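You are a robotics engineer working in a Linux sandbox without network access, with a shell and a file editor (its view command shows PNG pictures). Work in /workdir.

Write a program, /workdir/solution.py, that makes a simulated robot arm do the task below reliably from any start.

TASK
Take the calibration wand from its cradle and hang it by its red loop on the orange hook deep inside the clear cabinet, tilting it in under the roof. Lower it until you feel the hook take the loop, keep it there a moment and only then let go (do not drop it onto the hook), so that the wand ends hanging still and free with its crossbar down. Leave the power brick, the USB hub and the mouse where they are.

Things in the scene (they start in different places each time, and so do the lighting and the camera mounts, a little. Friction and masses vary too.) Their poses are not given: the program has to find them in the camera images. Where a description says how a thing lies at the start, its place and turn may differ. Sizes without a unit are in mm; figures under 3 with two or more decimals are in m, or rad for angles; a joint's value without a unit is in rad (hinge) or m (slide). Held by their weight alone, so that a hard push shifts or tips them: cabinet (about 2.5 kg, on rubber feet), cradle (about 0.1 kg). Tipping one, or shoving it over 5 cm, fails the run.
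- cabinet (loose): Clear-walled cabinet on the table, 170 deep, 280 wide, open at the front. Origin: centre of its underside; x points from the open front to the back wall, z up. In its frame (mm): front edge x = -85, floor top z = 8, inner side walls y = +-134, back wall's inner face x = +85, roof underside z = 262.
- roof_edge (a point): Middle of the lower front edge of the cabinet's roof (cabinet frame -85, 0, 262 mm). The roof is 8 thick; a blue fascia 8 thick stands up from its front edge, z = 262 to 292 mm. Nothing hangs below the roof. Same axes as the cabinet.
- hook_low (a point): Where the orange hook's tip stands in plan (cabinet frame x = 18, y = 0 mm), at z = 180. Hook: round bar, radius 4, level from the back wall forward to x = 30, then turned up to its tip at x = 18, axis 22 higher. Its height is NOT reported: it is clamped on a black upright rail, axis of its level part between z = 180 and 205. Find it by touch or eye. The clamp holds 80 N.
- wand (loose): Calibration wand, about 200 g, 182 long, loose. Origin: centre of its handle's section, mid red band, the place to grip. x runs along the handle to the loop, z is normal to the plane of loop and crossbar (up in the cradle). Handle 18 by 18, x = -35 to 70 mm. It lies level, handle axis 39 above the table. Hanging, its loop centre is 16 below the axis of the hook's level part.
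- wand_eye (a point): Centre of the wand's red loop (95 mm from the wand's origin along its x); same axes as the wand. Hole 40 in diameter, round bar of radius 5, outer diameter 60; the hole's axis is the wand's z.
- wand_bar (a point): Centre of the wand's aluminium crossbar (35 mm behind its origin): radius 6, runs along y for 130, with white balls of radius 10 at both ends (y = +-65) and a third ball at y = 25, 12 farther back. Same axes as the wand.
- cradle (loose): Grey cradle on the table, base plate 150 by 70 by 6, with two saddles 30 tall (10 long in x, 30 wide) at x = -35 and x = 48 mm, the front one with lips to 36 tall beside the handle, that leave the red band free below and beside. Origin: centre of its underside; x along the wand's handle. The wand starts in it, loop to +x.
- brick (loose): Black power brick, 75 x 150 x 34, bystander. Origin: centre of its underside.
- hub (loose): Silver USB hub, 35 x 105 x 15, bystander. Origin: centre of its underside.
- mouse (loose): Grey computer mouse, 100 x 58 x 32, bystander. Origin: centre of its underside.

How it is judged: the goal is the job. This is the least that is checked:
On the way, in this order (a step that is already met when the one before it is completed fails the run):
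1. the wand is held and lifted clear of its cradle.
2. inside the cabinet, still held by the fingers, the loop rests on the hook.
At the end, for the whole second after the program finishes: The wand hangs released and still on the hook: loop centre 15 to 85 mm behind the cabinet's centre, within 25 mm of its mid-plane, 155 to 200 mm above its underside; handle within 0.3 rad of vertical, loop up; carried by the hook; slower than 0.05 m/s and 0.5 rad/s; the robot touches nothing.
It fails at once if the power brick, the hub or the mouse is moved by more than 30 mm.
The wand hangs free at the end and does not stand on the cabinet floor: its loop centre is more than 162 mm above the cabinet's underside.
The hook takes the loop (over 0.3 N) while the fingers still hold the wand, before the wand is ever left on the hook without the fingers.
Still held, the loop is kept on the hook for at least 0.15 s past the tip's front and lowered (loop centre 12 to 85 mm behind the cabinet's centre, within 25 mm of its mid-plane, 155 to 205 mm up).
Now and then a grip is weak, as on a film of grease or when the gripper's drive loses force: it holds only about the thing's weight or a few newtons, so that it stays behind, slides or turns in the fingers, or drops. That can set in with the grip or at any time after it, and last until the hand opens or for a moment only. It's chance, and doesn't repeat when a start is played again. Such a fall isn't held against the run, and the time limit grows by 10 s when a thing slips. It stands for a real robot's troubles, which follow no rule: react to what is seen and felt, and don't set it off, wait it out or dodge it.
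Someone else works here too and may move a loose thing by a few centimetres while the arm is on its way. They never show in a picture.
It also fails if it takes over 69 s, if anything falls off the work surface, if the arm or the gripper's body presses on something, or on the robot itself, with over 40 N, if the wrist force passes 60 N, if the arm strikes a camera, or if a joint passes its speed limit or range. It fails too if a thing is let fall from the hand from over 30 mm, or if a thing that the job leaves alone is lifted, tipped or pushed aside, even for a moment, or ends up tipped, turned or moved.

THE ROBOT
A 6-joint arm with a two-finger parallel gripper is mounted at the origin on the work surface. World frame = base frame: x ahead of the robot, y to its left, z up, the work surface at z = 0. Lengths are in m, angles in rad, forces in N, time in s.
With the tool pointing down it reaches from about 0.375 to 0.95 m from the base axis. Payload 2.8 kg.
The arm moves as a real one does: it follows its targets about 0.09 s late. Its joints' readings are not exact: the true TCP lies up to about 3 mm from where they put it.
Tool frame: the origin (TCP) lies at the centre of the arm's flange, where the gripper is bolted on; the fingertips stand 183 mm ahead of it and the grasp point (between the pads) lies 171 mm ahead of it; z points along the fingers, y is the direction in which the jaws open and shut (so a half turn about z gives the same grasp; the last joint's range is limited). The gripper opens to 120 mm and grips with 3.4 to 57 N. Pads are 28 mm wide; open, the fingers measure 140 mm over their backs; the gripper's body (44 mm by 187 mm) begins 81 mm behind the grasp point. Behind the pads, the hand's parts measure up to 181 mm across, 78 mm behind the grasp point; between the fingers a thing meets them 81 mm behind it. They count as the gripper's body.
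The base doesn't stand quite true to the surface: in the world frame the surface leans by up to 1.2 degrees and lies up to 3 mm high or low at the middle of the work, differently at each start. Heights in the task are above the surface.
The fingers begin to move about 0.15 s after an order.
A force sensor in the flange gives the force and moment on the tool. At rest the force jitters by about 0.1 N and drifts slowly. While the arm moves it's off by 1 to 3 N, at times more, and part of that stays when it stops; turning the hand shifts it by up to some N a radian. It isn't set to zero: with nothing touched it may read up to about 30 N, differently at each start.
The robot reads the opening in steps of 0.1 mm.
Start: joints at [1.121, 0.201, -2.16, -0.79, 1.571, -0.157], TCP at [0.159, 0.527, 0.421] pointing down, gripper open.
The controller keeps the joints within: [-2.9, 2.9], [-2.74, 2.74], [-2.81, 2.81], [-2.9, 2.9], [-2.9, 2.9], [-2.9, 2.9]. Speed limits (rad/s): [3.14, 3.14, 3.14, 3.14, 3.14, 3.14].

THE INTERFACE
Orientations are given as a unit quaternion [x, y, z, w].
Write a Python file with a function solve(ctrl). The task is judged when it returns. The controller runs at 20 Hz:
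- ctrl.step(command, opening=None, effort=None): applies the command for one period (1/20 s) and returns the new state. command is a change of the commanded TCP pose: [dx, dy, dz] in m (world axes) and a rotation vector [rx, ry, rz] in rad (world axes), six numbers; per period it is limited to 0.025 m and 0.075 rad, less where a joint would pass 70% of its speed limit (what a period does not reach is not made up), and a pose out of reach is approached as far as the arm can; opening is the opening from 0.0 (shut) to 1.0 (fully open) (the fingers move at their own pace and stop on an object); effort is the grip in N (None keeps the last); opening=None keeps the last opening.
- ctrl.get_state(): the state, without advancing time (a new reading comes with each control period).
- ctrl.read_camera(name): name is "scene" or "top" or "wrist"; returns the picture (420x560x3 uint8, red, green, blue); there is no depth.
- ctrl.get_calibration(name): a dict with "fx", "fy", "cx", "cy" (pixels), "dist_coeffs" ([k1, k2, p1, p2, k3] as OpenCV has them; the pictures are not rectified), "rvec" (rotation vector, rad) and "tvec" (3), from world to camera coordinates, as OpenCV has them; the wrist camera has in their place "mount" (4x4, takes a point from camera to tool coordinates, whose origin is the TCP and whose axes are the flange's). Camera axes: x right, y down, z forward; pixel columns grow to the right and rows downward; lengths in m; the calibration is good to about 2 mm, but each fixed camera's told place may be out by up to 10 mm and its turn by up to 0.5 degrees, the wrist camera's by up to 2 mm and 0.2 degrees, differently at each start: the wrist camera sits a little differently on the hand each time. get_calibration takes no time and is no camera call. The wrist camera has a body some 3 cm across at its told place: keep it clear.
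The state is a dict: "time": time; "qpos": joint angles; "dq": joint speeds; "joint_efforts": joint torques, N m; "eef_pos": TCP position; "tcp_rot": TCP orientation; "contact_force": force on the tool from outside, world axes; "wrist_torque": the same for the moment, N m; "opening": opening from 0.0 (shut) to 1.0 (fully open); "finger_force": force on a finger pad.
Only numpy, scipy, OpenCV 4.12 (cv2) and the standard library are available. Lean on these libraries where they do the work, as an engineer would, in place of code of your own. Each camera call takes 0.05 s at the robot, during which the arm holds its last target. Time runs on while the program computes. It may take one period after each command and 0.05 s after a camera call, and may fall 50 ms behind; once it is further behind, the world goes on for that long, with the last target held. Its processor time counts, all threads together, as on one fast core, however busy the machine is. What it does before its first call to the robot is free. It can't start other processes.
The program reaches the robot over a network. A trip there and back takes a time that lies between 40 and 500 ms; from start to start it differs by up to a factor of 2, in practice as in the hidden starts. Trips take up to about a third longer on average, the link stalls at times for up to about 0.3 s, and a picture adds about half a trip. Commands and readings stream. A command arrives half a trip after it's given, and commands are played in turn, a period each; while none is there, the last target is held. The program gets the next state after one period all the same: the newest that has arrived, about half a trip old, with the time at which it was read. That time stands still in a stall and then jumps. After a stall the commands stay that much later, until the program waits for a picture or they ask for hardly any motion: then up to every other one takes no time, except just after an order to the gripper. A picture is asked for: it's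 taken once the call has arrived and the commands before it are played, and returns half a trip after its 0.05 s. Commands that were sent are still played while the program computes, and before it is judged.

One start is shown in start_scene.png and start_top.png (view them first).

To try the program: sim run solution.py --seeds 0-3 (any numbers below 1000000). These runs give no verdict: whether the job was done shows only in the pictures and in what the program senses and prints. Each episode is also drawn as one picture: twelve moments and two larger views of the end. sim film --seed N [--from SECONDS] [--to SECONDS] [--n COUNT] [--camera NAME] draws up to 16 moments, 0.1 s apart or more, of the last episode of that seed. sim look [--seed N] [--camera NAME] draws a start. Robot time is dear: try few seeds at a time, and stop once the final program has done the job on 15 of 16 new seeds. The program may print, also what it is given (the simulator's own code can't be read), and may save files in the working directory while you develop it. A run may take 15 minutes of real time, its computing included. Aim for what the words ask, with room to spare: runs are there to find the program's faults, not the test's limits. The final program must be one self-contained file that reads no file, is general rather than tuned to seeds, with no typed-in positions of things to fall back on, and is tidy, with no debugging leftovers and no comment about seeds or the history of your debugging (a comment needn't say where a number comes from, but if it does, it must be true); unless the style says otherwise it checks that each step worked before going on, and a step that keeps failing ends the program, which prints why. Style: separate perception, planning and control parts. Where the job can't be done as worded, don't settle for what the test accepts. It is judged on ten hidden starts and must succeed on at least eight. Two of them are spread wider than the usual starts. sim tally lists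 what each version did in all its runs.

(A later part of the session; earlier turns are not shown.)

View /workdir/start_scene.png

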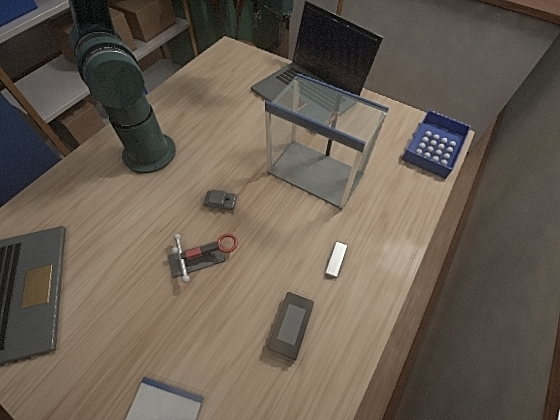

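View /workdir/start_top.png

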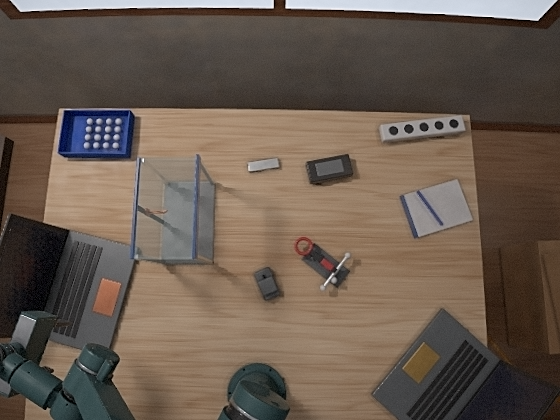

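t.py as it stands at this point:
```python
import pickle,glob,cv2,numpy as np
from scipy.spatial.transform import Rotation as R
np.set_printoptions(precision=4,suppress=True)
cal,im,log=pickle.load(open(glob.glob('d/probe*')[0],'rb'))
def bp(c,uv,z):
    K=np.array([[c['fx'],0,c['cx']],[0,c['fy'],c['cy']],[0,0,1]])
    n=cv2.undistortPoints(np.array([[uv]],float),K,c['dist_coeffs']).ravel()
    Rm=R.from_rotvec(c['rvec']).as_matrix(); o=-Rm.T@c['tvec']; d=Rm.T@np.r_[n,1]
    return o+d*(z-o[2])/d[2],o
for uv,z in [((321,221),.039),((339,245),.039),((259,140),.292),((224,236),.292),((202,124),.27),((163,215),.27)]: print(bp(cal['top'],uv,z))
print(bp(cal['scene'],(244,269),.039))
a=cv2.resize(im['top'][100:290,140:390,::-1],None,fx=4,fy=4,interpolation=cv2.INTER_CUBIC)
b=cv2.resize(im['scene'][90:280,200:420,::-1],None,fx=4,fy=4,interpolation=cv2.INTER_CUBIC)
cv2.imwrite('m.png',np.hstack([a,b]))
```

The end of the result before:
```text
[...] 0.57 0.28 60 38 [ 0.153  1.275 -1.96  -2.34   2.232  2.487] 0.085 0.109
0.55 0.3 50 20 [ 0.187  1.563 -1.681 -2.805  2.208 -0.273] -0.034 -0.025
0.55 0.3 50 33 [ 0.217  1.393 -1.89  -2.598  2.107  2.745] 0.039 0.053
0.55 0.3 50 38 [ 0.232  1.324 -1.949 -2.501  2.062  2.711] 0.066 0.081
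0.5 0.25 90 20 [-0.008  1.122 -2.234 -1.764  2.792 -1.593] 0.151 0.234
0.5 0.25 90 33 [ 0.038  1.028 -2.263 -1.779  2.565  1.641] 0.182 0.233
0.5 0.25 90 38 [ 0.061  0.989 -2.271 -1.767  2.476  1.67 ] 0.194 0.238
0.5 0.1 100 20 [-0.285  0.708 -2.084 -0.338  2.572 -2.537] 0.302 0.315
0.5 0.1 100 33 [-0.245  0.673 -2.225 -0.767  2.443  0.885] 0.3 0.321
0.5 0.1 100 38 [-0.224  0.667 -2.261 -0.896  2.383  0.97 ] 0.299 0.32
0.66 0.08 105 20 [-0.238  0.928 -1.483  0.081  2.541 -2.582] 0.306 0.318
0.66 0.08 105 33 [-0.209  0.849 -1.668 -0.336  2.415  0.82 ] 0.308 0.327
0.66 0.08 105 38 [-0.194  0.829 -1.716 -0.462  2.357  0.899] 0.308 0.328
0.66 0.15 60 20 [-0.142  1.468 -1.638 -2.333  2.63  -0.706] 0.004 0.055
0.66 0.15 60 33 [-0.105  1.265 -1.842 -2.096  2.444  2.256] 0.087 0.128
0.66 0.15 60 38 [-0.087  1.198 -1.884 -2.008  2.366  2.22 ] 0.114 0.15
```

```bash
cd /workdir; cat > t.py <<'E'
import pickle,cv2,numpy as np
cal,shots,log=pickle.load(open('d/p2.pk','rb'))
up=lambda I,f:cv2.resize(np.ascontiguousarray(I[...,::-1]),None,fx=f,fy=f,interpolation=cv2.INTER_CUBIC)
a=up(shots[5][1]['wrist'][10:90,270:350],8);b=up(shots[4][1]['wrist'][10:90,235:315],8);c=up(shots[1][1]['wrist'][0:320,190:390],2)
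cv2.imwrite('m.png',np.hstack([a,b,c]))
print(shots[5][1]['wrist'][50,292:332:2]); print(shots[1][1]['wrist'][55,226:256:2])
E
python3 t.py; for s in 0 1 2 3 4 5 6 7 8 9 10 11 21 18; do f=$(sim look --seed $s --camera scene | awk '{print $2}'); mv $f looks/scene_$s.png; done
```

View /workdir/m.png

```text
[[110 104  99]
 [112 105  99]
 [116 102  94]
 [120  92  77]
 [105  64  43]
 [108  62  39]
 [103  57  34]
 [105  59  38]
 [104  58  36]
 [142  93  69]
 [146  94  69]
 [131  82  58]
 [103  59  38]
 [ 83  43  23]
 [ 81  42  22]
 [ 89  48  28]
 [ 85  48  29]
 [106  81  69]
 [113 102  94]
 [108 101  96]]
[[145 121  96]
 [153 125 101]
 [169 123 104]
 [148  74  63]
 [165  77  73]
 [194 108 107]
 [159  73  72]
 [152  66  65]
 [135  52  51]
 [117  40  38]
 [ 96  33  27]
 [112  68  54]
 [152 124 104]
 [142 120  96]
 [137 115  91]]
```

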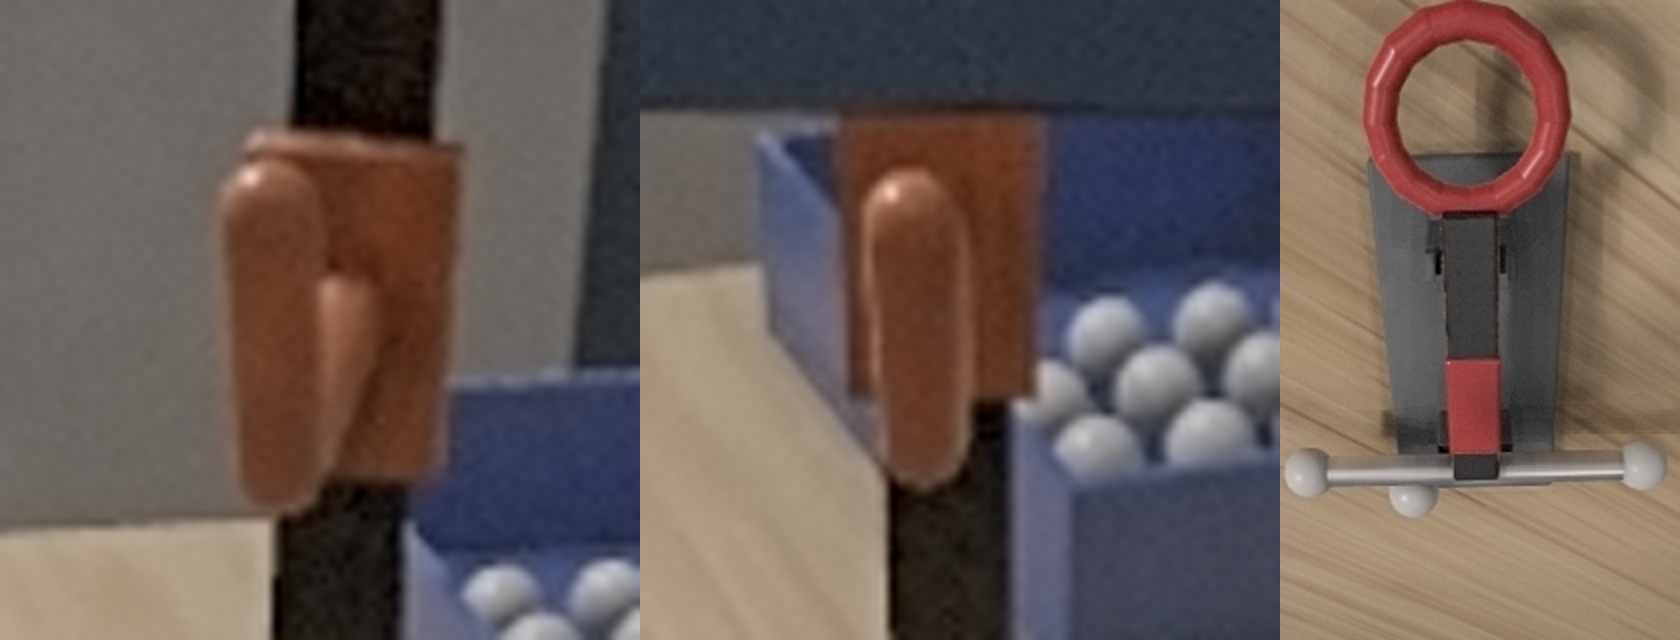

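```bash
cd /workdir; cat > src/b_perc.py <<'E'

# ======================================================================================
# Perception: a coarse template search in plan view, then a fit of model outlines to edges
# ======================================================================================

RED = np.float32([1.0, -1.2, 0.0])      # weights of R, G, B: high on red and orange, 0 on wood
BLUE = np.float32([-0.8, 0.0, 0.8])
ANY = np.float32([0.0, 0.0, 0.0])       # an edge between any two colours

BAND = ((-0.020, -0.0093, -0.0093), (0.020, 0.0093, 0.0093))
FASCIA = ((-0.085, -0.140, 0.262), (-0.077, 0.140, 0.292))
REAR_STRIP = ((0.083, -0.140, 0.270), (0.091, 0.140, 0.282))
CLAMP = ((0.073, -0.010, -0.016), (0.085, 0.010, 0.016))    # hook frame: cabinet's, raised
HOOK_TIP, HOOK_BEND, HOOK_ROOT = np.array([[0.018, 0, 0.022], [0.030, 0, 0], [0.073, 0, 0]])
WORK_AREA = ((0.20, 0.95), (-0.60, 0.55))

Cabinet = namedtuple("Cabinet", "pose hook_height")


class View:
    """A picture together with the camera that took it."""

    def __init__(self, image, calibration, camera_pose):
        self.image = image.astype(np.float32)
        self.calibration = calibration
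        self.pose = camera_pose
        self.eye = camera_pose[:3, 3]
        self.focal = np.array([calibration["fx"], calibration["fy"]])
        self.centre = np.array([calibration["cx"], calibration["cy"]])

    def project(self, points):
        p = (points - self.eye) @ self.pose[:3, :3]
        xy = np.clip(p[..., :2] / np.maximum(p[..., 2:], 1e-3), -1.2, 1.2)
        r2 = (xy * xy).sum(-1, keepdims=True)
        k1, k2, _, _, k3 = self.calibration["dist_coeffs"]
        return xy * (1 + r2 * (k1 + r2 * (k2 + r2 * k3))) * self.focal + self.centre

    def ray(self, pixel):
        xy = cv2.undistortPoints(((pixel - self.centre) / self.focal).reshape(1, 1, 2), np.eye(3),
                                 np.asarray(self.calibration["dist_coeffs"], float))
        return unit(self.pose[:3, :3] @ np.r_[xy.ravel(), 1.0])

    def channel(self, colour):
        return cv2.transform(self.image, colour[None])


def sample(image, pixels):
    """The image at a 2-D array of subpixel positions."""
    return cv2.remap(image, pixels.astype(np.float32), None, cv2.INTER_LINEAR,
                     borderMode=cv2.BORDER_REPLICATE)


def plan_view(view, colour, height, area, cell):
    """One colour channel mapped onto a level plane, and each cell's place in the world."""
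    x, y = np.meshgrid(np.arange(*area[0], cell), np.arange(*area[1], cell), indexing="ij")
    places = np.dstack([x, y, np.full_like(x, height)])
    return sample(view.channel(colour), view.project(places)), places


# An outline is a list of parts: (points, outward normals, colour), in the thing's frame.

def tube_outline(axis_points, tangents, radius, eye, colour):
    normals = unit(np.cross(tangents, axis_points - eye))
    normals = np.vstack([normals, -normals])
    return np.vstack([axis_points, axis_points]) + radius * normals, normals, colour


def bar_outline(start, end, radius, eye, colour, count):
    return tube_outline(np.linspace(start, end, count), np.subtract(end, start), radius, eye, colour)


def ball_outline(centre, radius, eye, colour, angles):
    """Points of a ball's rim, at angles from the frame's +z side."""
    sight = unit(centre - eye)
    across = unit(np.cross(sight, (0.02, 0, 1)))
    normals = np.outer(np.cos(angles), np.cross(across, sight)) + np.outer(np.sin(angles), across)
    return centre + radius * normals, normals, colour


def box_outline(box, eye, colour, spacing):
    box = np.array(box)
    facing = np.array([eye < box[0], eye > box[1]])
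    points, normals = [], []
    for axis, i, j in product(range(3), (0, 1), (0, 1)):
        u, v = (axis + 1) % 3, (axis + 2) % 3
        if facing[i, u] == facing[j, v]:
            continue
        count = max(3, int((box[1, axis] - box[0, axis]) / spacing))
        edge = np.empty((count, 3))
        edge[:, axis] = np.linspace(*box[:, axis], count + 2)[1:-1]
        edge[:, u], edge[:, v] = box[i, u], box[j, v]
        normal = unit(np.cross(np.eye(3)[axis], edge - eye))
        points.append(edge)
        normals.append(normal * np.sign(normal[0] @ (edge[0] - box.mean(0))))
    return np.vstack(points), np.vstack(normals), colour


def tail_outline(eye):
    """The wand without its loop: what the wrist camera sees of it in the hand."""
    rim = np.linspace(0, 2 * np.pi, 20, endpoint=False)
    return [box_outline(BAND, eye, RED, 0.002),
            ball_outline(BALLS[0], 0.010, eye, ANY, rim),
            ball_outline(BALLS[1], 0.010, eye, ANY, rim)]


def wand_outline(eye):
    angles = np.linspace(-2.6, 2.6, 36)
    radial = np.c_[np.cos(angles), np.sin(angles), 0 * angles]
    loop = tube_outline(EYE + 0.0247 * radial, np.cross(radial, (0, 0, 1)), 0.005, eye, RED)
    return tail_outline(eye) + [loop]


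def trim_outline(eye):
    return [box_outline(FASCIA, eye, BLUE, 0.008), box_outline(REAR_STRIP, eye, BLUE, 0.008)]


def fascia_outline(eye):
    return [box_outline(FASCIA, eye, BLUE, 0.008)]


def hook_outline(eye):
    cap = np.linspace(-1.3, 1.3, 7)
    return [bar_outline(HOOK_TIP, HOOK_BEND, 0.004, eye, RED, 10),
            ball_outline(HOOK_TIP, 0.004, eye, RED, cap),
            ball_outline(HOOK_BEND, 0.004, eye, RED, cap + np.pi),
            box_outline(CLAMP, eye, RED, 0.003)]


def match_edges(view, outline, T, reach, min_step=5.0):
    """Find the strongest edge within `reach` pixels across each outline point.

    Returns the points that found one, the normals and the edges' pixels, and how many
    outline points lie in the picture.
    """
    parts = outline(apply(inv(T), view.eye))
    points = np.vstack([part[0] for part in parts])
    outward = np.vstack([part[1] for part in parts])
    colours = np.vstack([np.tile(part[2], (len(part[0]), 1)) for part in parts])
    pixels = view.project(apply(T, points))
    normals = unit(view.project(apply(T, points + 1e-4 * outward)) - pixels)
    offsets = np.arange(-reach - 1.5, reach + 1.51, 0.5)
    profiles = sample(view.image, pixels[:, None] + offsets[:, None] * normals[:, None])
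    steps = profiles[:, :-4] - profiles[:, 4:]
    strength = np.where(colours.any(1)[:, None], np.einsum("nsc,nc->ns", steps, colours),
                        0.3 * norm(steps, axis=2))
    peak = strength[:, 1:-1].argmax(1) + 1
    before, at, after = (strength[np.arange(len(peak)), peak + k] for k in (-1, 0, 1))
    shift = offsets[peak + 2] + 0.25 * (before - after) / np.minimum(before - 2 * at + after, -1e-6)
    visible = ((pixels > 2) & (pixels < np.array(view.image.shape[1::-1]) - 3)).all(1)
    found = visible & (at > min_step) & (at >= before) & (at >= after)
    edges = pixels + shift[:, None] * normals
    return points[found], normals[found], edges[found], visible.sum()


def fit_outline(views, outline, guess, freedom, reaches):
    """Refine a pose. `freedom`: expected error of x, y, z and the three turns; 0 keeps one fixed.

    Returns the pose and the share of the outline that lies on edges.
    """
    freedom = np.array(freedom, float)
    basis = np.diag(freedom)[:, freedom > 0]

    def pose_at(u):
        change = basis @ u
        return guess @ pose(change[:3], change[3:])

    def misfit(u):
        T = pose_at(u)
        return np.concatenate([((view.project(apply(T, points)) - edges) * normals).sum(1)
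                               for view, (points, normals, edges, _) in zip(views, matches)])

    u = np.zeros(basis.shape[1])
    for reach in reaches:
        matches = [match_edges(view, outline, pose_at(u), reach) for view in views]
        u = least_squares(lambda v: np.r_[misfit(v), 0.5 * v], u, loss="cauchy",
                          f_scale=0.3 * reach, max_nfev=6, xtol=1e-3, ftol=1e-3).x
    return pose_at(u), (abs(misfit(u)) < 1.2).sum() / max(1, sum(m[3] for m in matches))


def spot_wand(view, heights, area=WORK_AREA, cell=0.0025):
    """The level wand pose that best explains a red ring with a red band beside it."""
    span = np.arange(-0.04, 0.0401, cell)
    radius = np.hypot(*np.meshgrid(span, span))
    ring = abs(radius - 0.025) < 0.004
    around = (radius < 0.015) | (abs(radius - 0.037) < 0.003)
    kernel = np.float32(ring / ring.sum() - around / around.sum())
    yaws = np.radians(np.arange(0, 360, 2))
    along = np.c_[np.cos(yaws), np.sin(yaws), 0 * yaws]
    across = np.cross((0, 0, 1), along)
    red = view.channel(RED)
    best_score, best = -np.inf, None
    for height in heights:
        plan, places = plan_view(view, RED, height, area, cell)
        response = cv2.filter2D(plan, -1, kernel)
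        peaks = np.argwhere((response == cv2.dilate(response, np.ones((15, 15), np.uint8)))
                            & (response > 0.5 * response.max()))
        for i, j in peaks[:20]:
            origins = places[i, j] - EYE[0] * along

            def redness(spots):
                points = np.array([origins + x * along + y * across + (0, 0, 0.009) for x, y in spots])
                return sample(red, view.project(points)).mean(0)

            band = (redness(list(product((-0.015, 0, 0.015), (-0.004, 0.004))))
                    - redness([(0, 0.018), (0, -0.018), (0.028, 0), (-0.028, 0)]))
            score = np.sqrt(max(band.max(), 0) * max(response[i, j], 0))
            if score > best_score:
                best_score, best = score, pose(origins[band.argmax()], (0, 0, yaws[band.argmax()]))
    return best if best_score > 15 else None


def measure_wand(view, guess):
    """The wand's pose from a close wrist picture, or None if it is not about there."""
    area = [(c - 0.13, c + 0.13) for c in apply(guess, EYE)[:2]]
    rough = spot_wand(view, (0.010, 0.025, CRADLED_HEIGHT, 0.055), area, 0.002)
    if rough is None:
        return None
    wand, support = fit_outline([view], wand_outline, rough, (0.01, 0.01, 0.02, 0.1, 0.1, 0.05),
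                                (9, 6, 3, 2))
    return wand if support > 0.6 else None


def hook_evidence(view, cabinet_pose):
    """How orange the picture is where a cabinet at this pose would have its hook."""
    spots = np.array([[[(x, y, z) for x in (0.035, 0.05, 0.065, 0.078)] for y in (0, -0.02, 0.02)]
                      for z in np.arange(0.16, 0.225, 0.004)])
    pixels = view.project(apply(cabinet_pose, spots))
    red = sample(view.channel(RED), pixels.reshape(len(spots), -1, 2)).reshape(len(spots), 3, -1)
    return (red[:, 0].mean(1) - red[:, 1:].mean((1, 2))).max()


def spot_cabinet(view, cell=0.005):
    """The cabinet's pose from its two blue bars seen from above, or None."""
    plan, places = plan_view(view, BLUE, 0.28, WORK_AREA, cell)
    ridges = np.clip(cv2.morphologyEx(plan, cv2.MORPH_TOPHAT, np.ones((5, 5), np.uint8)), 0, 40)
    ridges = cv2.GaussianBlur(ridges, (0, 0), 0.8)
    size = int(norm(ridges.shape))
    best_score, best = -np.inf, None
    for yaw in np.arange(0, 180, 3.0):
        turn = cv2.getRotationMatrix2D((ridges.shape[1] / 2, ridges.shape[0] / 2), -yaw, 1)
        turn[:, 2] += (size - np.array(ridges.shape[::-1])) / 2
        bars = cv2.blur(cv2.warpAffine(ridges, turn, (size, size)), (round(0.28 / cell), 1))
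        gap = round(0.168 / cell)
        _, score, _, (column, row) = cv2.minMaxLoc(bars[gap:] * bars[:-gap])
        if score > best_score:
            j, i = cv2.invertAffineTransform(turn) @ (column, row + gap / 2, 1)
            best_score = score
            best = pose((*(places[0, 0, :2] + cell * np.array([i, j])), 0), (0, 0, np.radians(yaw)))
    if best_score < 12 ** 2:
        return None
    fits = [track_cabinet(view, best @ pose(rotvec=(0, 0, turn)))[0] for turn in (0, np.pi)]
    return max(fits, key=lambda T: hook_evidence(view, T))


def track_cabinet(view, guess):
    return fit_outline([view], trim_outline, guess, (0.01, 0.01, 0, 0, 0, 0.05), (4, 3, 2))


def spot_hook(view, expected):
    """Pixel of the middle of the orange blob nearest to an expected point, or None."""
    pixel = view.project(expected)
    red = cv2.GaussianBlur(view.channel(RED), (0, 0), 1.0)
    mask = np.uint8(red > 6 + 0.10 * view.image[..., 0])
    _, _, stats, centres = cv2.connectedComponentsWithStats(mask)
    blobs = [centre for stat, centre in zip(stats[1:], centres[1:])
             if 200 < stat[cv2.CC_STAT_AREA] < 2500 and norm(centre - pixel) < 70]
    return min(blobs, key=lambda centre: norm(centre - pixel), default=None)


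def measure_cabinet(views, guess):
    """Cabinet and hook height from wrist pictures taken side by side, or None."""
    middle = np.array([0.055, 0, 0.004])
    expected = apply(guess, middle + (0, 0, np.mean(HOOK_HEIGHTS)))
    pixels = [spot_hook(view, expected) for view in views]
    if any(pixel is None for pixel in pixels):
        return None
    rays = [view.ray(pixel) for view, pixel in zip(views, pixels)]
    off_ray = [np.eye(3) - np.outer(ray, ray) for ray in rays]
    point = np.linalg.solve(sum(off_ray), sum(m @ view.eye for m, view in zip(off_ray, views)))
    hook = shifted(guess, point - apply(guess, middle))
    hook, support = fit_outline(views, hook_outline, hook, (0.01, 0.005, 0.005, 0, 0, 0),
                                (5, 3, 2, 2))
    base = shifted(hook, (0, 0, -hook[2, 3]))
    base, _ = fit_outline(views, fascia_outline, base, (0, 0, 0.01, 0, 0, 0), (14, 5, 2))
    height = hook[2, 3] - base[2, 3]
    if support < 0.4 or not HOOK_HEIGHTS[0] - 0.008 < height < HOOK_HEIGHTS[1] + 0.008:
        return None
    return Cabinet(base, height)

E
cat > dev.py <<'E'
import glob,pickle,time
exec(''.join(open(f).read() for f in sorted(glob.glob('src/[a-z]_*.py'))))
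np.set_printoptions(precision=4,suppress=True,linewidth=170)
def tool_of(s):
    T=np.eye(4);T[:3,:3]=Rotation.from_quat(s['tcp_rot']).as_matrix();T[:3,3]=s['eef_pos'];return T
def mkview(cal,n,im,s=None):
    c=cal[n]
    return View(im,c,tool_of(s)@c['mount'] if n=='wrist' else inv(pose(c['tvec'],c['rvec'])))
def draw(v,items,f=4,pad=25,size=None):
    px=np.vstack([v.project(apply(T,np.vstack([p[0] for p in o(apply(inv(T),v.eye))]))) for o,T in items])
    lo=np.clip(px.min(0)-pad,0,[540,400]).astype(int);hi=np.clip(px.max(0)+pad,20,[560,420]).astype(int)
    if size: f=size/max(hi-lo)
    I=cv2.resize(v.image[lo[1]:hi[1],lo[0]:hi[0],::-1].astype(np.uint8),None,fx=f,fy=f,interpolation=cv2.INTER_CUBIC)
    for p in px: cv2.circle(I,tuple(((p-lo+.5)*f-.5).round().astype(int).tolist()),1,(0,255,0),-1)
    if size: O=np.zeros((size,size,3),np.uint8);I=I[:size,:size];O[:I.shape[0],:I.shape[1]]=I;return O
    return I
def sheet(I,n,name='m.png'):
    I=I+[0*I[0]]*(-len(I)%n);cv2.imwrite(name,np.vstack([np.hstack(I[i:i+n]) for i in range(0,len(I),n)]))
def ps(T): return None if T is None else (np.round(T[:3,3]*1000,1),np.round(Rotation.from_matrix(T[:3,:3]).as_euler('ZYX',degrees=True),1))
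E
cat > t.py <<'E'
from dev import *
cal,shots,log=pickle.load(open('d/p2.pk','rb'))
_,im0,_=pickle.load(open(glob.glob('d/probe*')[0],'rb'))
top=mkview(cal,'top',im0['top']);sc=mkview(cal,'scene',im0['scene'])
t=time.time();C=spot_cabinet(top);print(time.time()-t,ps(C),track_cabinet(top,C)[1])
t=time.time();W=spot_wand(top,[.039]);print(time.time()-t,ps(W),ps(spot_wand(sc,[.039])))
I=[draw(top,[(trim_outline,C)],size=600)]
C2,s=track_cabinet(sc,C);C2,s=track_cabinet(sc,C2);print(ps(C2),s);I.append(draw(sc,[(trim_outline,C2)],size=600))
V=[mkview(cal,'wrist',s[1]['wrist'],s[0]) for s in shots]
for v in V[:3]:
    t=time.time();w=measure_wand(v,W);print(time.time()-t,ps(w),fit_outline([v],wand_outline,w,[.01]*6,[2])[1]);I.append(draw(v,[(wand_outline,w)],size=600))
I.append(draw(V[3],[(trim_outline,C)],size=600))
sheet(I,3)
L=[]
for i in range(60):
    v=mkview(cal,'top',cv2.imread(f'looks/top_{i}.png')[...,::-1]);C=spot_cabinet(v);W=spot_wand(v,[.039])
    print(i,*ps(C),round(track_cabinet(v,C)[1],2),round(hook_evidence(v,C)),round(hook_evidence(v,C@pose(rotvec=(0,0,np.pi)))),*ps(W))
    L.append(draw(v,[(trim_outline,C),(wand_outline,W)],size=230,pad=5))
sheet(L,8,'m2.png')
E
python3 t.py
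```

View /workdir/m.png

```text
0.05108761787414551 (array([624.9, 114.4,   0. ]), array([69.,  0.,  0.])) 0.8109756097560976
0.019963741302490234 (array([ 461.2, -243.1,   39. ]), array([34.,  0.,  0.])) (array([ 448.1, -245.8,   39. ]), array([36.,  0.,  0.]))
(array([609.1, 121. ,   0. ]), array([68.5,  0. ,  0. ])) 0.8658536585365854
0.024300575256347656 (array([ 454.7, -249.6,   41.3]), array([35.5, -0.1,  0.1])) 0.8457446808510638
0.022532939910888672 (array([ 455.1, -249.2,   41. ]), array([35.4,  0.4,  0.5])) 0.842391304347826
0.024686813354492188 (array([ 455.2, -249.2,   41.7]), array([35.3,  0.3,  0.4])) 0.7888888888888889
0 [624.8 114.4   0. ] [69.  0.  0.] 0.82 25 1 [ 463.1 -245.8   39. ] [36.  0.  0.]
1 [627.5 132.2   0. ] [100.1   0.    0. ] 0.6 24 0 [ 429.2 -291.9   39. ] [54.  0.  0.]
Traceback (most recent call last):
  File "/workdir/t.py", line 17, in <module>
    print(i,*ps(C),round(track_cabinet(v,C)[1],2),round(hook_evidence(v,C)),round(hook_evidence(v,C@pose(rotvec=(0,0,np.pi)))),*ps(W))
    ~~~~~^^^^^^^^^^^^^^^^^^^^^^^^^^^^^^^^^^^^^^^^^^^^^^^^^^^^^^^^^^^^^^^^^^^^^^^^^^^^^^^^^^^^^^^^^^^^^^^^^^^^^^^^^^^^^^^^^^^^^^^^^^^^^
TypeError: Value after * must be an iterable, not NoneType
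```

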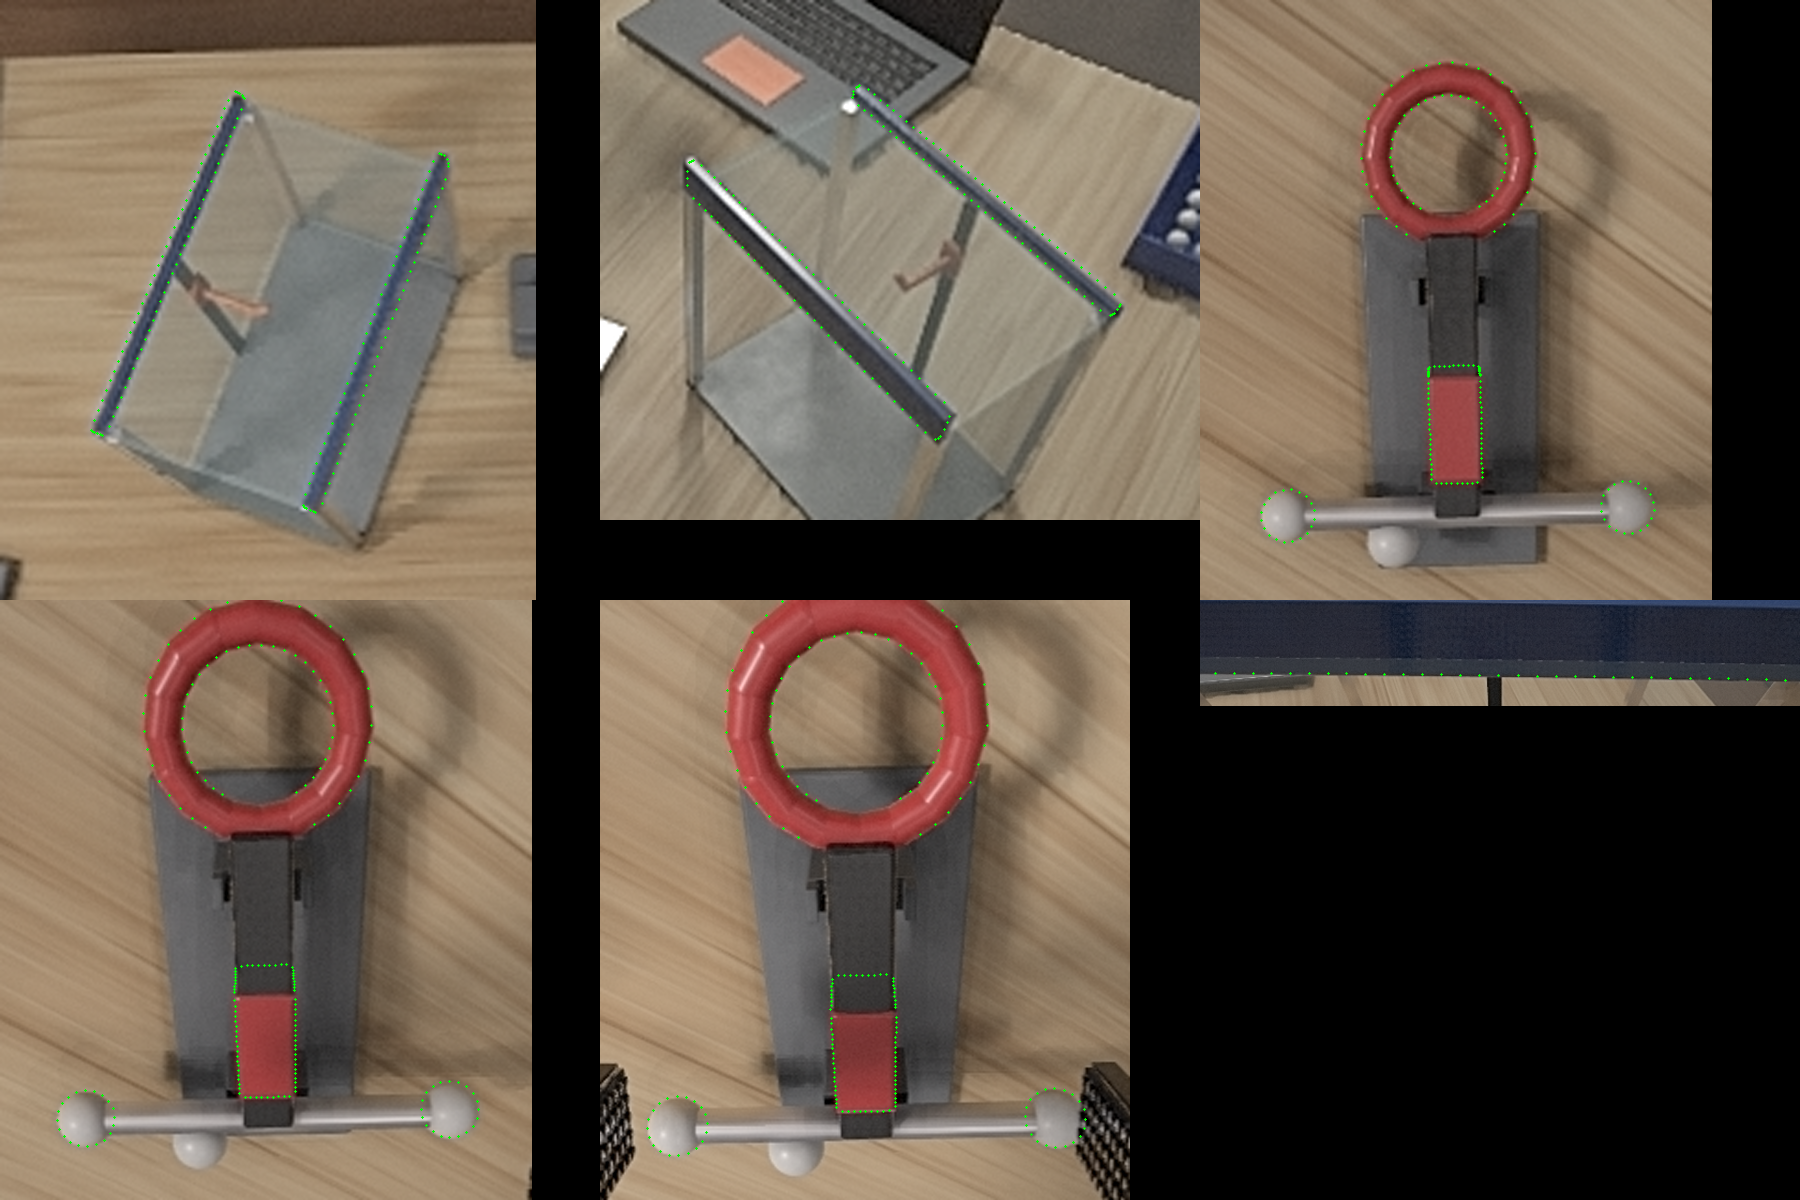

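```bash
cd /workdir; sed -i 's/^BAND = .*/BAND = ((-0.020, -0.0093, 0.009), (0.020, 0.0093, 0.0093))     # its top face/' src/b_perc.py
cat > t.py <<'E'
from dev import *
import dev
cal,shots,log=pickle.load(open('d/p2.pk','rb'))
src=open('src/b_perc.py').read().replace("return best if best_score > 15 else None","print(round(best_score,1),end=' ');return best").replace("    if best_score < 12 ** 2:","    print(round(best_score**.5,1),end=' ')\n    if 0:")
exec(src)
L=[]
for i in range(60):
    v=mkview(cal,'top',cv2.imread(f'looks/top_{i}.png')[...,::-1]);C=spot_cabinet(v);W=spot_wand(v,[.039])
    print(i,*ps(C),round(track_cabinet(v,C)[1],2),round(hook_evidence(v,C)),round(hook_evidence(v,C@pose(rotvec=(0,0,np.pi)))),*ps(W))
    L.append(draw(v,[(trim_outline,C),(wand_outline,W)],size=230,pad=5))
sheet(L,8,'m.png')
E
python3 t.py
```

View /workdir/m.png

```text
20.8 43.3 0 [624.8 114.4   0. ] [69.  0.  0.] 0.82 25 1 [ 463.1 -245.8   39. ] [36.  0.  0.]
17.4 39.2 1 [627.5 132.2   0. ] [100.1   0.    0. ] 0.6 24 0 [ 429.2 -291.9   39. ] [54.  0.  0.]
9.4 34.0 2 [595.6 286.6   0. ] [76.1  0.   0. ] 0.48 14 1 [ 441.9 -353.6   39. ] [42.  0.  0.]
13.3 42.0 3 [627.8 123.1   0. ] [83.7  0.   0. ] 0.57 21 1 [ 544.4 -290.3   39. ] [32.  0.  0.]
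12.0 42.8 4 [648.2 118.    0. ] [66.5  0.   0. ] 0.38 23 1 [ 400.  -182.3   39. ] [60.  0.  0.]
15.9 38.1 5 [552.6 122.9   0. ] [82.  0.  0.] 0.53 21 0 [ 510.9 -258.2   39. ] [8. 0. 0.]
11.3 39.8 6 [592.4 217.1   0. ] [78.6  0.   0. ] 0.65 21 0 [ 453.4 -220.4   39. ] [64.  0.  0.]
15.0 42.9 7 [715.1 119.6   0. ] [68.1  0.   0. ] 0.59 20 0 [ 487.6 -316.    39. ] [38.  0.  0.]
16.8 46.9 8 [506.6 227.5   0. ] [90.7  0.   0. ] 0.93 28 0 [ 410.  -302.5   39. ] [0. 0. 0.]
14.4 34.5 9 [620.4 271.    0. ] [94.1  0.   0. ] 0.51 21 0 [ 429.6 -216.9   39. ] [18.  0.  0.]
15.3 32.7 10 [575.6 112.9   0. ] [70.2  0.   0. ] 0.63 20 1 [ 519.6 -271.9   39. ] [18.  0.  0.]
15.9 43.0 11 [688.9 117.3   0. ] [64.5  0.   0. ] 0.48 29 1 [ 411.5 -305.8   39. ] [46.  0.  0.]
11.8 37.2 12 [637.3 180.3   0. ] [77.7  0.   0. ] 0.6 25 1 [ 415.2 -142.9   39. ] [78.  0.  0.]
10.9 33.6 13 [647.9 122.6   0. ] [77.1  0.   0. ] 0.55 17 2 [ 552.5 -169.3   39. ] [70.  0.  0.]
15.7 39.5 14 [689.2 152.7   0. ] [93.4  0.   0. ] 0.96 26 1 [ 630.9 -135.4   39. ] [64.  0.  0.]
12.0 32.2 15 [672.6 170.8   0. ] [67.4  0.   0. ] 0.48 24 0 [ 536.9 -276.1   39. ] [42.  0.  0.]
15.5 40.4 16 [653.7 148.8   0. ] [73.9  0.   0. ] 0.45 27 0 [ 483.6 -277.1   39. ] [28.  0.  0.]
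12.8 38.9 17 [652.2 106.1   0. ] [78.  0.  0.] 0.91 19 0 [ 573.8 -298.8   39. ] [74.  0.  0.]
11.8 38.5 18 [666.5 287.2   0. ] [71.5  0.   0. ] 0.43 25 1 [ 526.7 -259.4   39. ] [54.  0.  0.]
10.6 30.9 19 [601.3 289.4   0. ] [69.6  0.   0. ] 0.53 23 1 [ 406.2 -260.6   39. ] [34.  0.  0.]
14.9 26.1 20 [543.5 247.8   0. ] [83.9  0.   0. ] 0.82 24 0 [ 362.7 -350.    39. ] [30.  0.  0.]
12.1 33.0 21 [615.8 247.1   0. ] [80.2  0.   0. ] 0.59 17 1 [ 460.9 -182.9   39. ] [64.  0.  0.]
12.9 40.2 22 [669.3 152.8   0. ] [84.1  0.   0. ] 0.83 21 1 [ 542.8 -180.5   39. ] [14.  0.  0.]
15.2 30.2 23 [701.6 195.2   0. ] [70.1  0.   0. ] 0.59 21 1 [ 602.7 -195.4   39. ] [78.  0.  0.]
14.8 34.0 24 [650.1 106.2   0. ] [82.2  0.   0. ] 0.72 19 1 [ 491.9 -100.6   39. ] [68.  0.  0.]
11.3 37.9 25 [642.1 235.1   0. ] [83.  0.  0.] 0.4 27 0 [ 468.2 -241.1   39. ] [24.  0.  0.]
12.6 41.1 26 [512.5 211.7   0. ] [88.9  0.   0. ] 0.51 22 0 [ 441.2 -225.6   39. ] [34.  0.  0.]
13.7 41.6 27 [666.5 207.1   0. ] [76.6  0.   0. ] 0.5 24 0 [ 507.6 -396.    39. ] [38.  0.  0.]
11.2 40.2 28 [732.5 338.7   0. ] [-116.9    0.     0. ] 0.5 10 2 [ 580.  -109.3   39. ] [70.  0.  0.]
14.2 44.2 29 [627.1  88.8   0. ] [77.7  0.   0. ] 0.64 24 1 [ 402.8 -300.5   39. ] [14.  0.  0.]
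13.2 39.8 30 [574.2 161.3   0. ] [85.9  0.   0. ] 0.78 24 1 [ 461.9 -328.1   39. ] [22.  0.  0.]
14.3 42.8 31 [567.7  80.    0. ] [88.5  0.   0. ] 0.52 29 1 [ 507.5 -202.5   39. ] [90.  0.  0.]
16.1 41.9 32 [659.8 299.7   0. ] [80.2  0.   0. ] 0.7 17 2 [ 517.6 -146.    39. ] [38.  0.  0.]
20.9 39.8 33 [635.6 255.1   0. ] [74.4  0.   0. ] 0.75 25 1 [ 585.7 -141.1   39. ] [24.  0.  0.]
8.8 30.2 34 [525.6 238.5   0. ] [88.2  0.   0. ] 0.42 19 0 [ 538.7 -188.1   39. ] [34.  0.  0.]
11.7 33.2 35 [554.5 113.9   0. ] [96.1  0.   0. ] 0.98 25 1 [ 485.4 -333.9   39. ] [62.  0.  0.]
16.6 34.2 36 [543.3 252.3   0. ] [79.2  0.   0. ] 0.87 20 1 [ 395.6 -213.3   39. ] [36.  0.  0.]
16.4 46.9 37 [580.6  91.3   0. ] [90.9  0.   0. ] 0.93 21 1 [ 389.4 -225.3   39. ] [32.  0.  0.]
15.0 32.9 38 [595.3 175.8   0. ] [86.6  0.   0. ] 0.63 23 0 [ 490.4 -108.9   39. ] [62.  0.  0.]
12.8 37.5 39 [672.7 151.1   0. ] [78.7  0.   0. ] 0.52 25 1 [ 490.  -249.8   39. ] [60.  0.  0.]
11.6 37.3 40 [660.3 308.    0. ] [69.5  0.   0. ] 0.26 1 1 [ 454.4 -271.1   39. ] [42.  0.  0.]
12.7 30.2 41 [672.4 198.3   0. ] [93.4  0.   0. ] 0.86 20 1 [ 566.1 -114.6   39. ] [28.  0.  0.]
9.9 34.0 42 [640.6 281.4   0. ] [97.4  0.   0. ] 0.71 21 1 [ 597.2 -135.6   39. ] [58.  0.  0.]
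20.3 43.0 43 [515.7 176.    0. ] [92.9  0.   0. ] 0.96 19 0 [ 434.4 -245.3   39. ] [32.  0.  0.]
15.4 38.3 44 [632.3 182.8   0. ] [98.6  0.   0. ] 0.63 23 1 [ 578.7 -333.1   39. ] [34.  0.  0.]
17.1 32.3 45 [681.1 201.1   0. ] [90.2  0.   0. ] 0.79 24 0 [ 572.6 -288.5   39. ] [38.  0.  0.]
14.6 35.6 46 [705.6  66.7   0. ] [87.7  0.   0. ] 0.83 24 1 [ 546.4 -186.8   39. ] [66.  0.  0.]
12.7 39.4 47 [644.4 238.3   0. ] [72.6  0.   0. ] 0.59 21 1 [ 543.1 -273.3   39. ] [36.  0.  0.]
13.2 39.9 48 [709.  181.7   0. ] [88.1  0.   0. ] 0.74 18 0 [ 486.  -148.6   39. ] [80.  0.  0.]
10.9 35.2 49 [508.2 139.5   0. ] [81.9  0.   0. ] 0.56 17 0 [ 369.6 -294.1   39. ] [26.  0.  0.]
19.1 38.6 50 [654.9 297.1   0. ] [98.3  0.   0. ] 0.9 26 0 [ 500.7 -221.1   39. ] [24.  0.  0.]
13.7 39.7 51 [645.7 224.9   0. ] [73.4  0.   0. ] 0.55 19 1 [ 426.1 -169.6   39. ] [28.  0.  0.]
14.8 43.6 52 [619.8 205.1   0. ] [67.6  0.   0. ] 0.83 25 0 [ 513.7 -268.1   39. ] [34.  0.  0.]
14.3 42.8 53 [578.2 287.7   0. ] [98.4  0.   0. ] 0.86 25 0 [ 494.5 -264.7   39. ] [76.  0.  0.]
15.2 41.7 54 [626.4 132.1   0. ] [86.  0.  0.] 0.97 22 0 [ 386.7 -321.    39. ] [44.  0.  0.]
15.0 34.8 55 [664.9 173.1   0. ] [74.1  0.   0. ] 0.49 21 1 [ 591.2 -246.2   39. ] [16.  0.  0.]
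14.4 41.3 56 [638.7 293.9   0. ] [94.1  0.   0. ] 0.46 22 0 [ 564.2 -121.9   39. ] [54.  0.  0.]
18.0 38.9 57 [670.5 213.9   0. ] [76.2  0.   0. ] 0.57 24 0 [ 511.2 -365.6   39. ] [34.  0.  0.]
10.0 36.8 58 [669.3  94.1   0. ] [64.4  0.   0. ] 0.45 23 1 [ 362.1 -332.3   39. ] [12.  0.  0.]
15.7 40.0 59 [572.2 178.6   0. ] [84.8  0.   0. ] 0.84 18 0 [ 547.1 -174.4   39. ] [18.  0.  0.]
```

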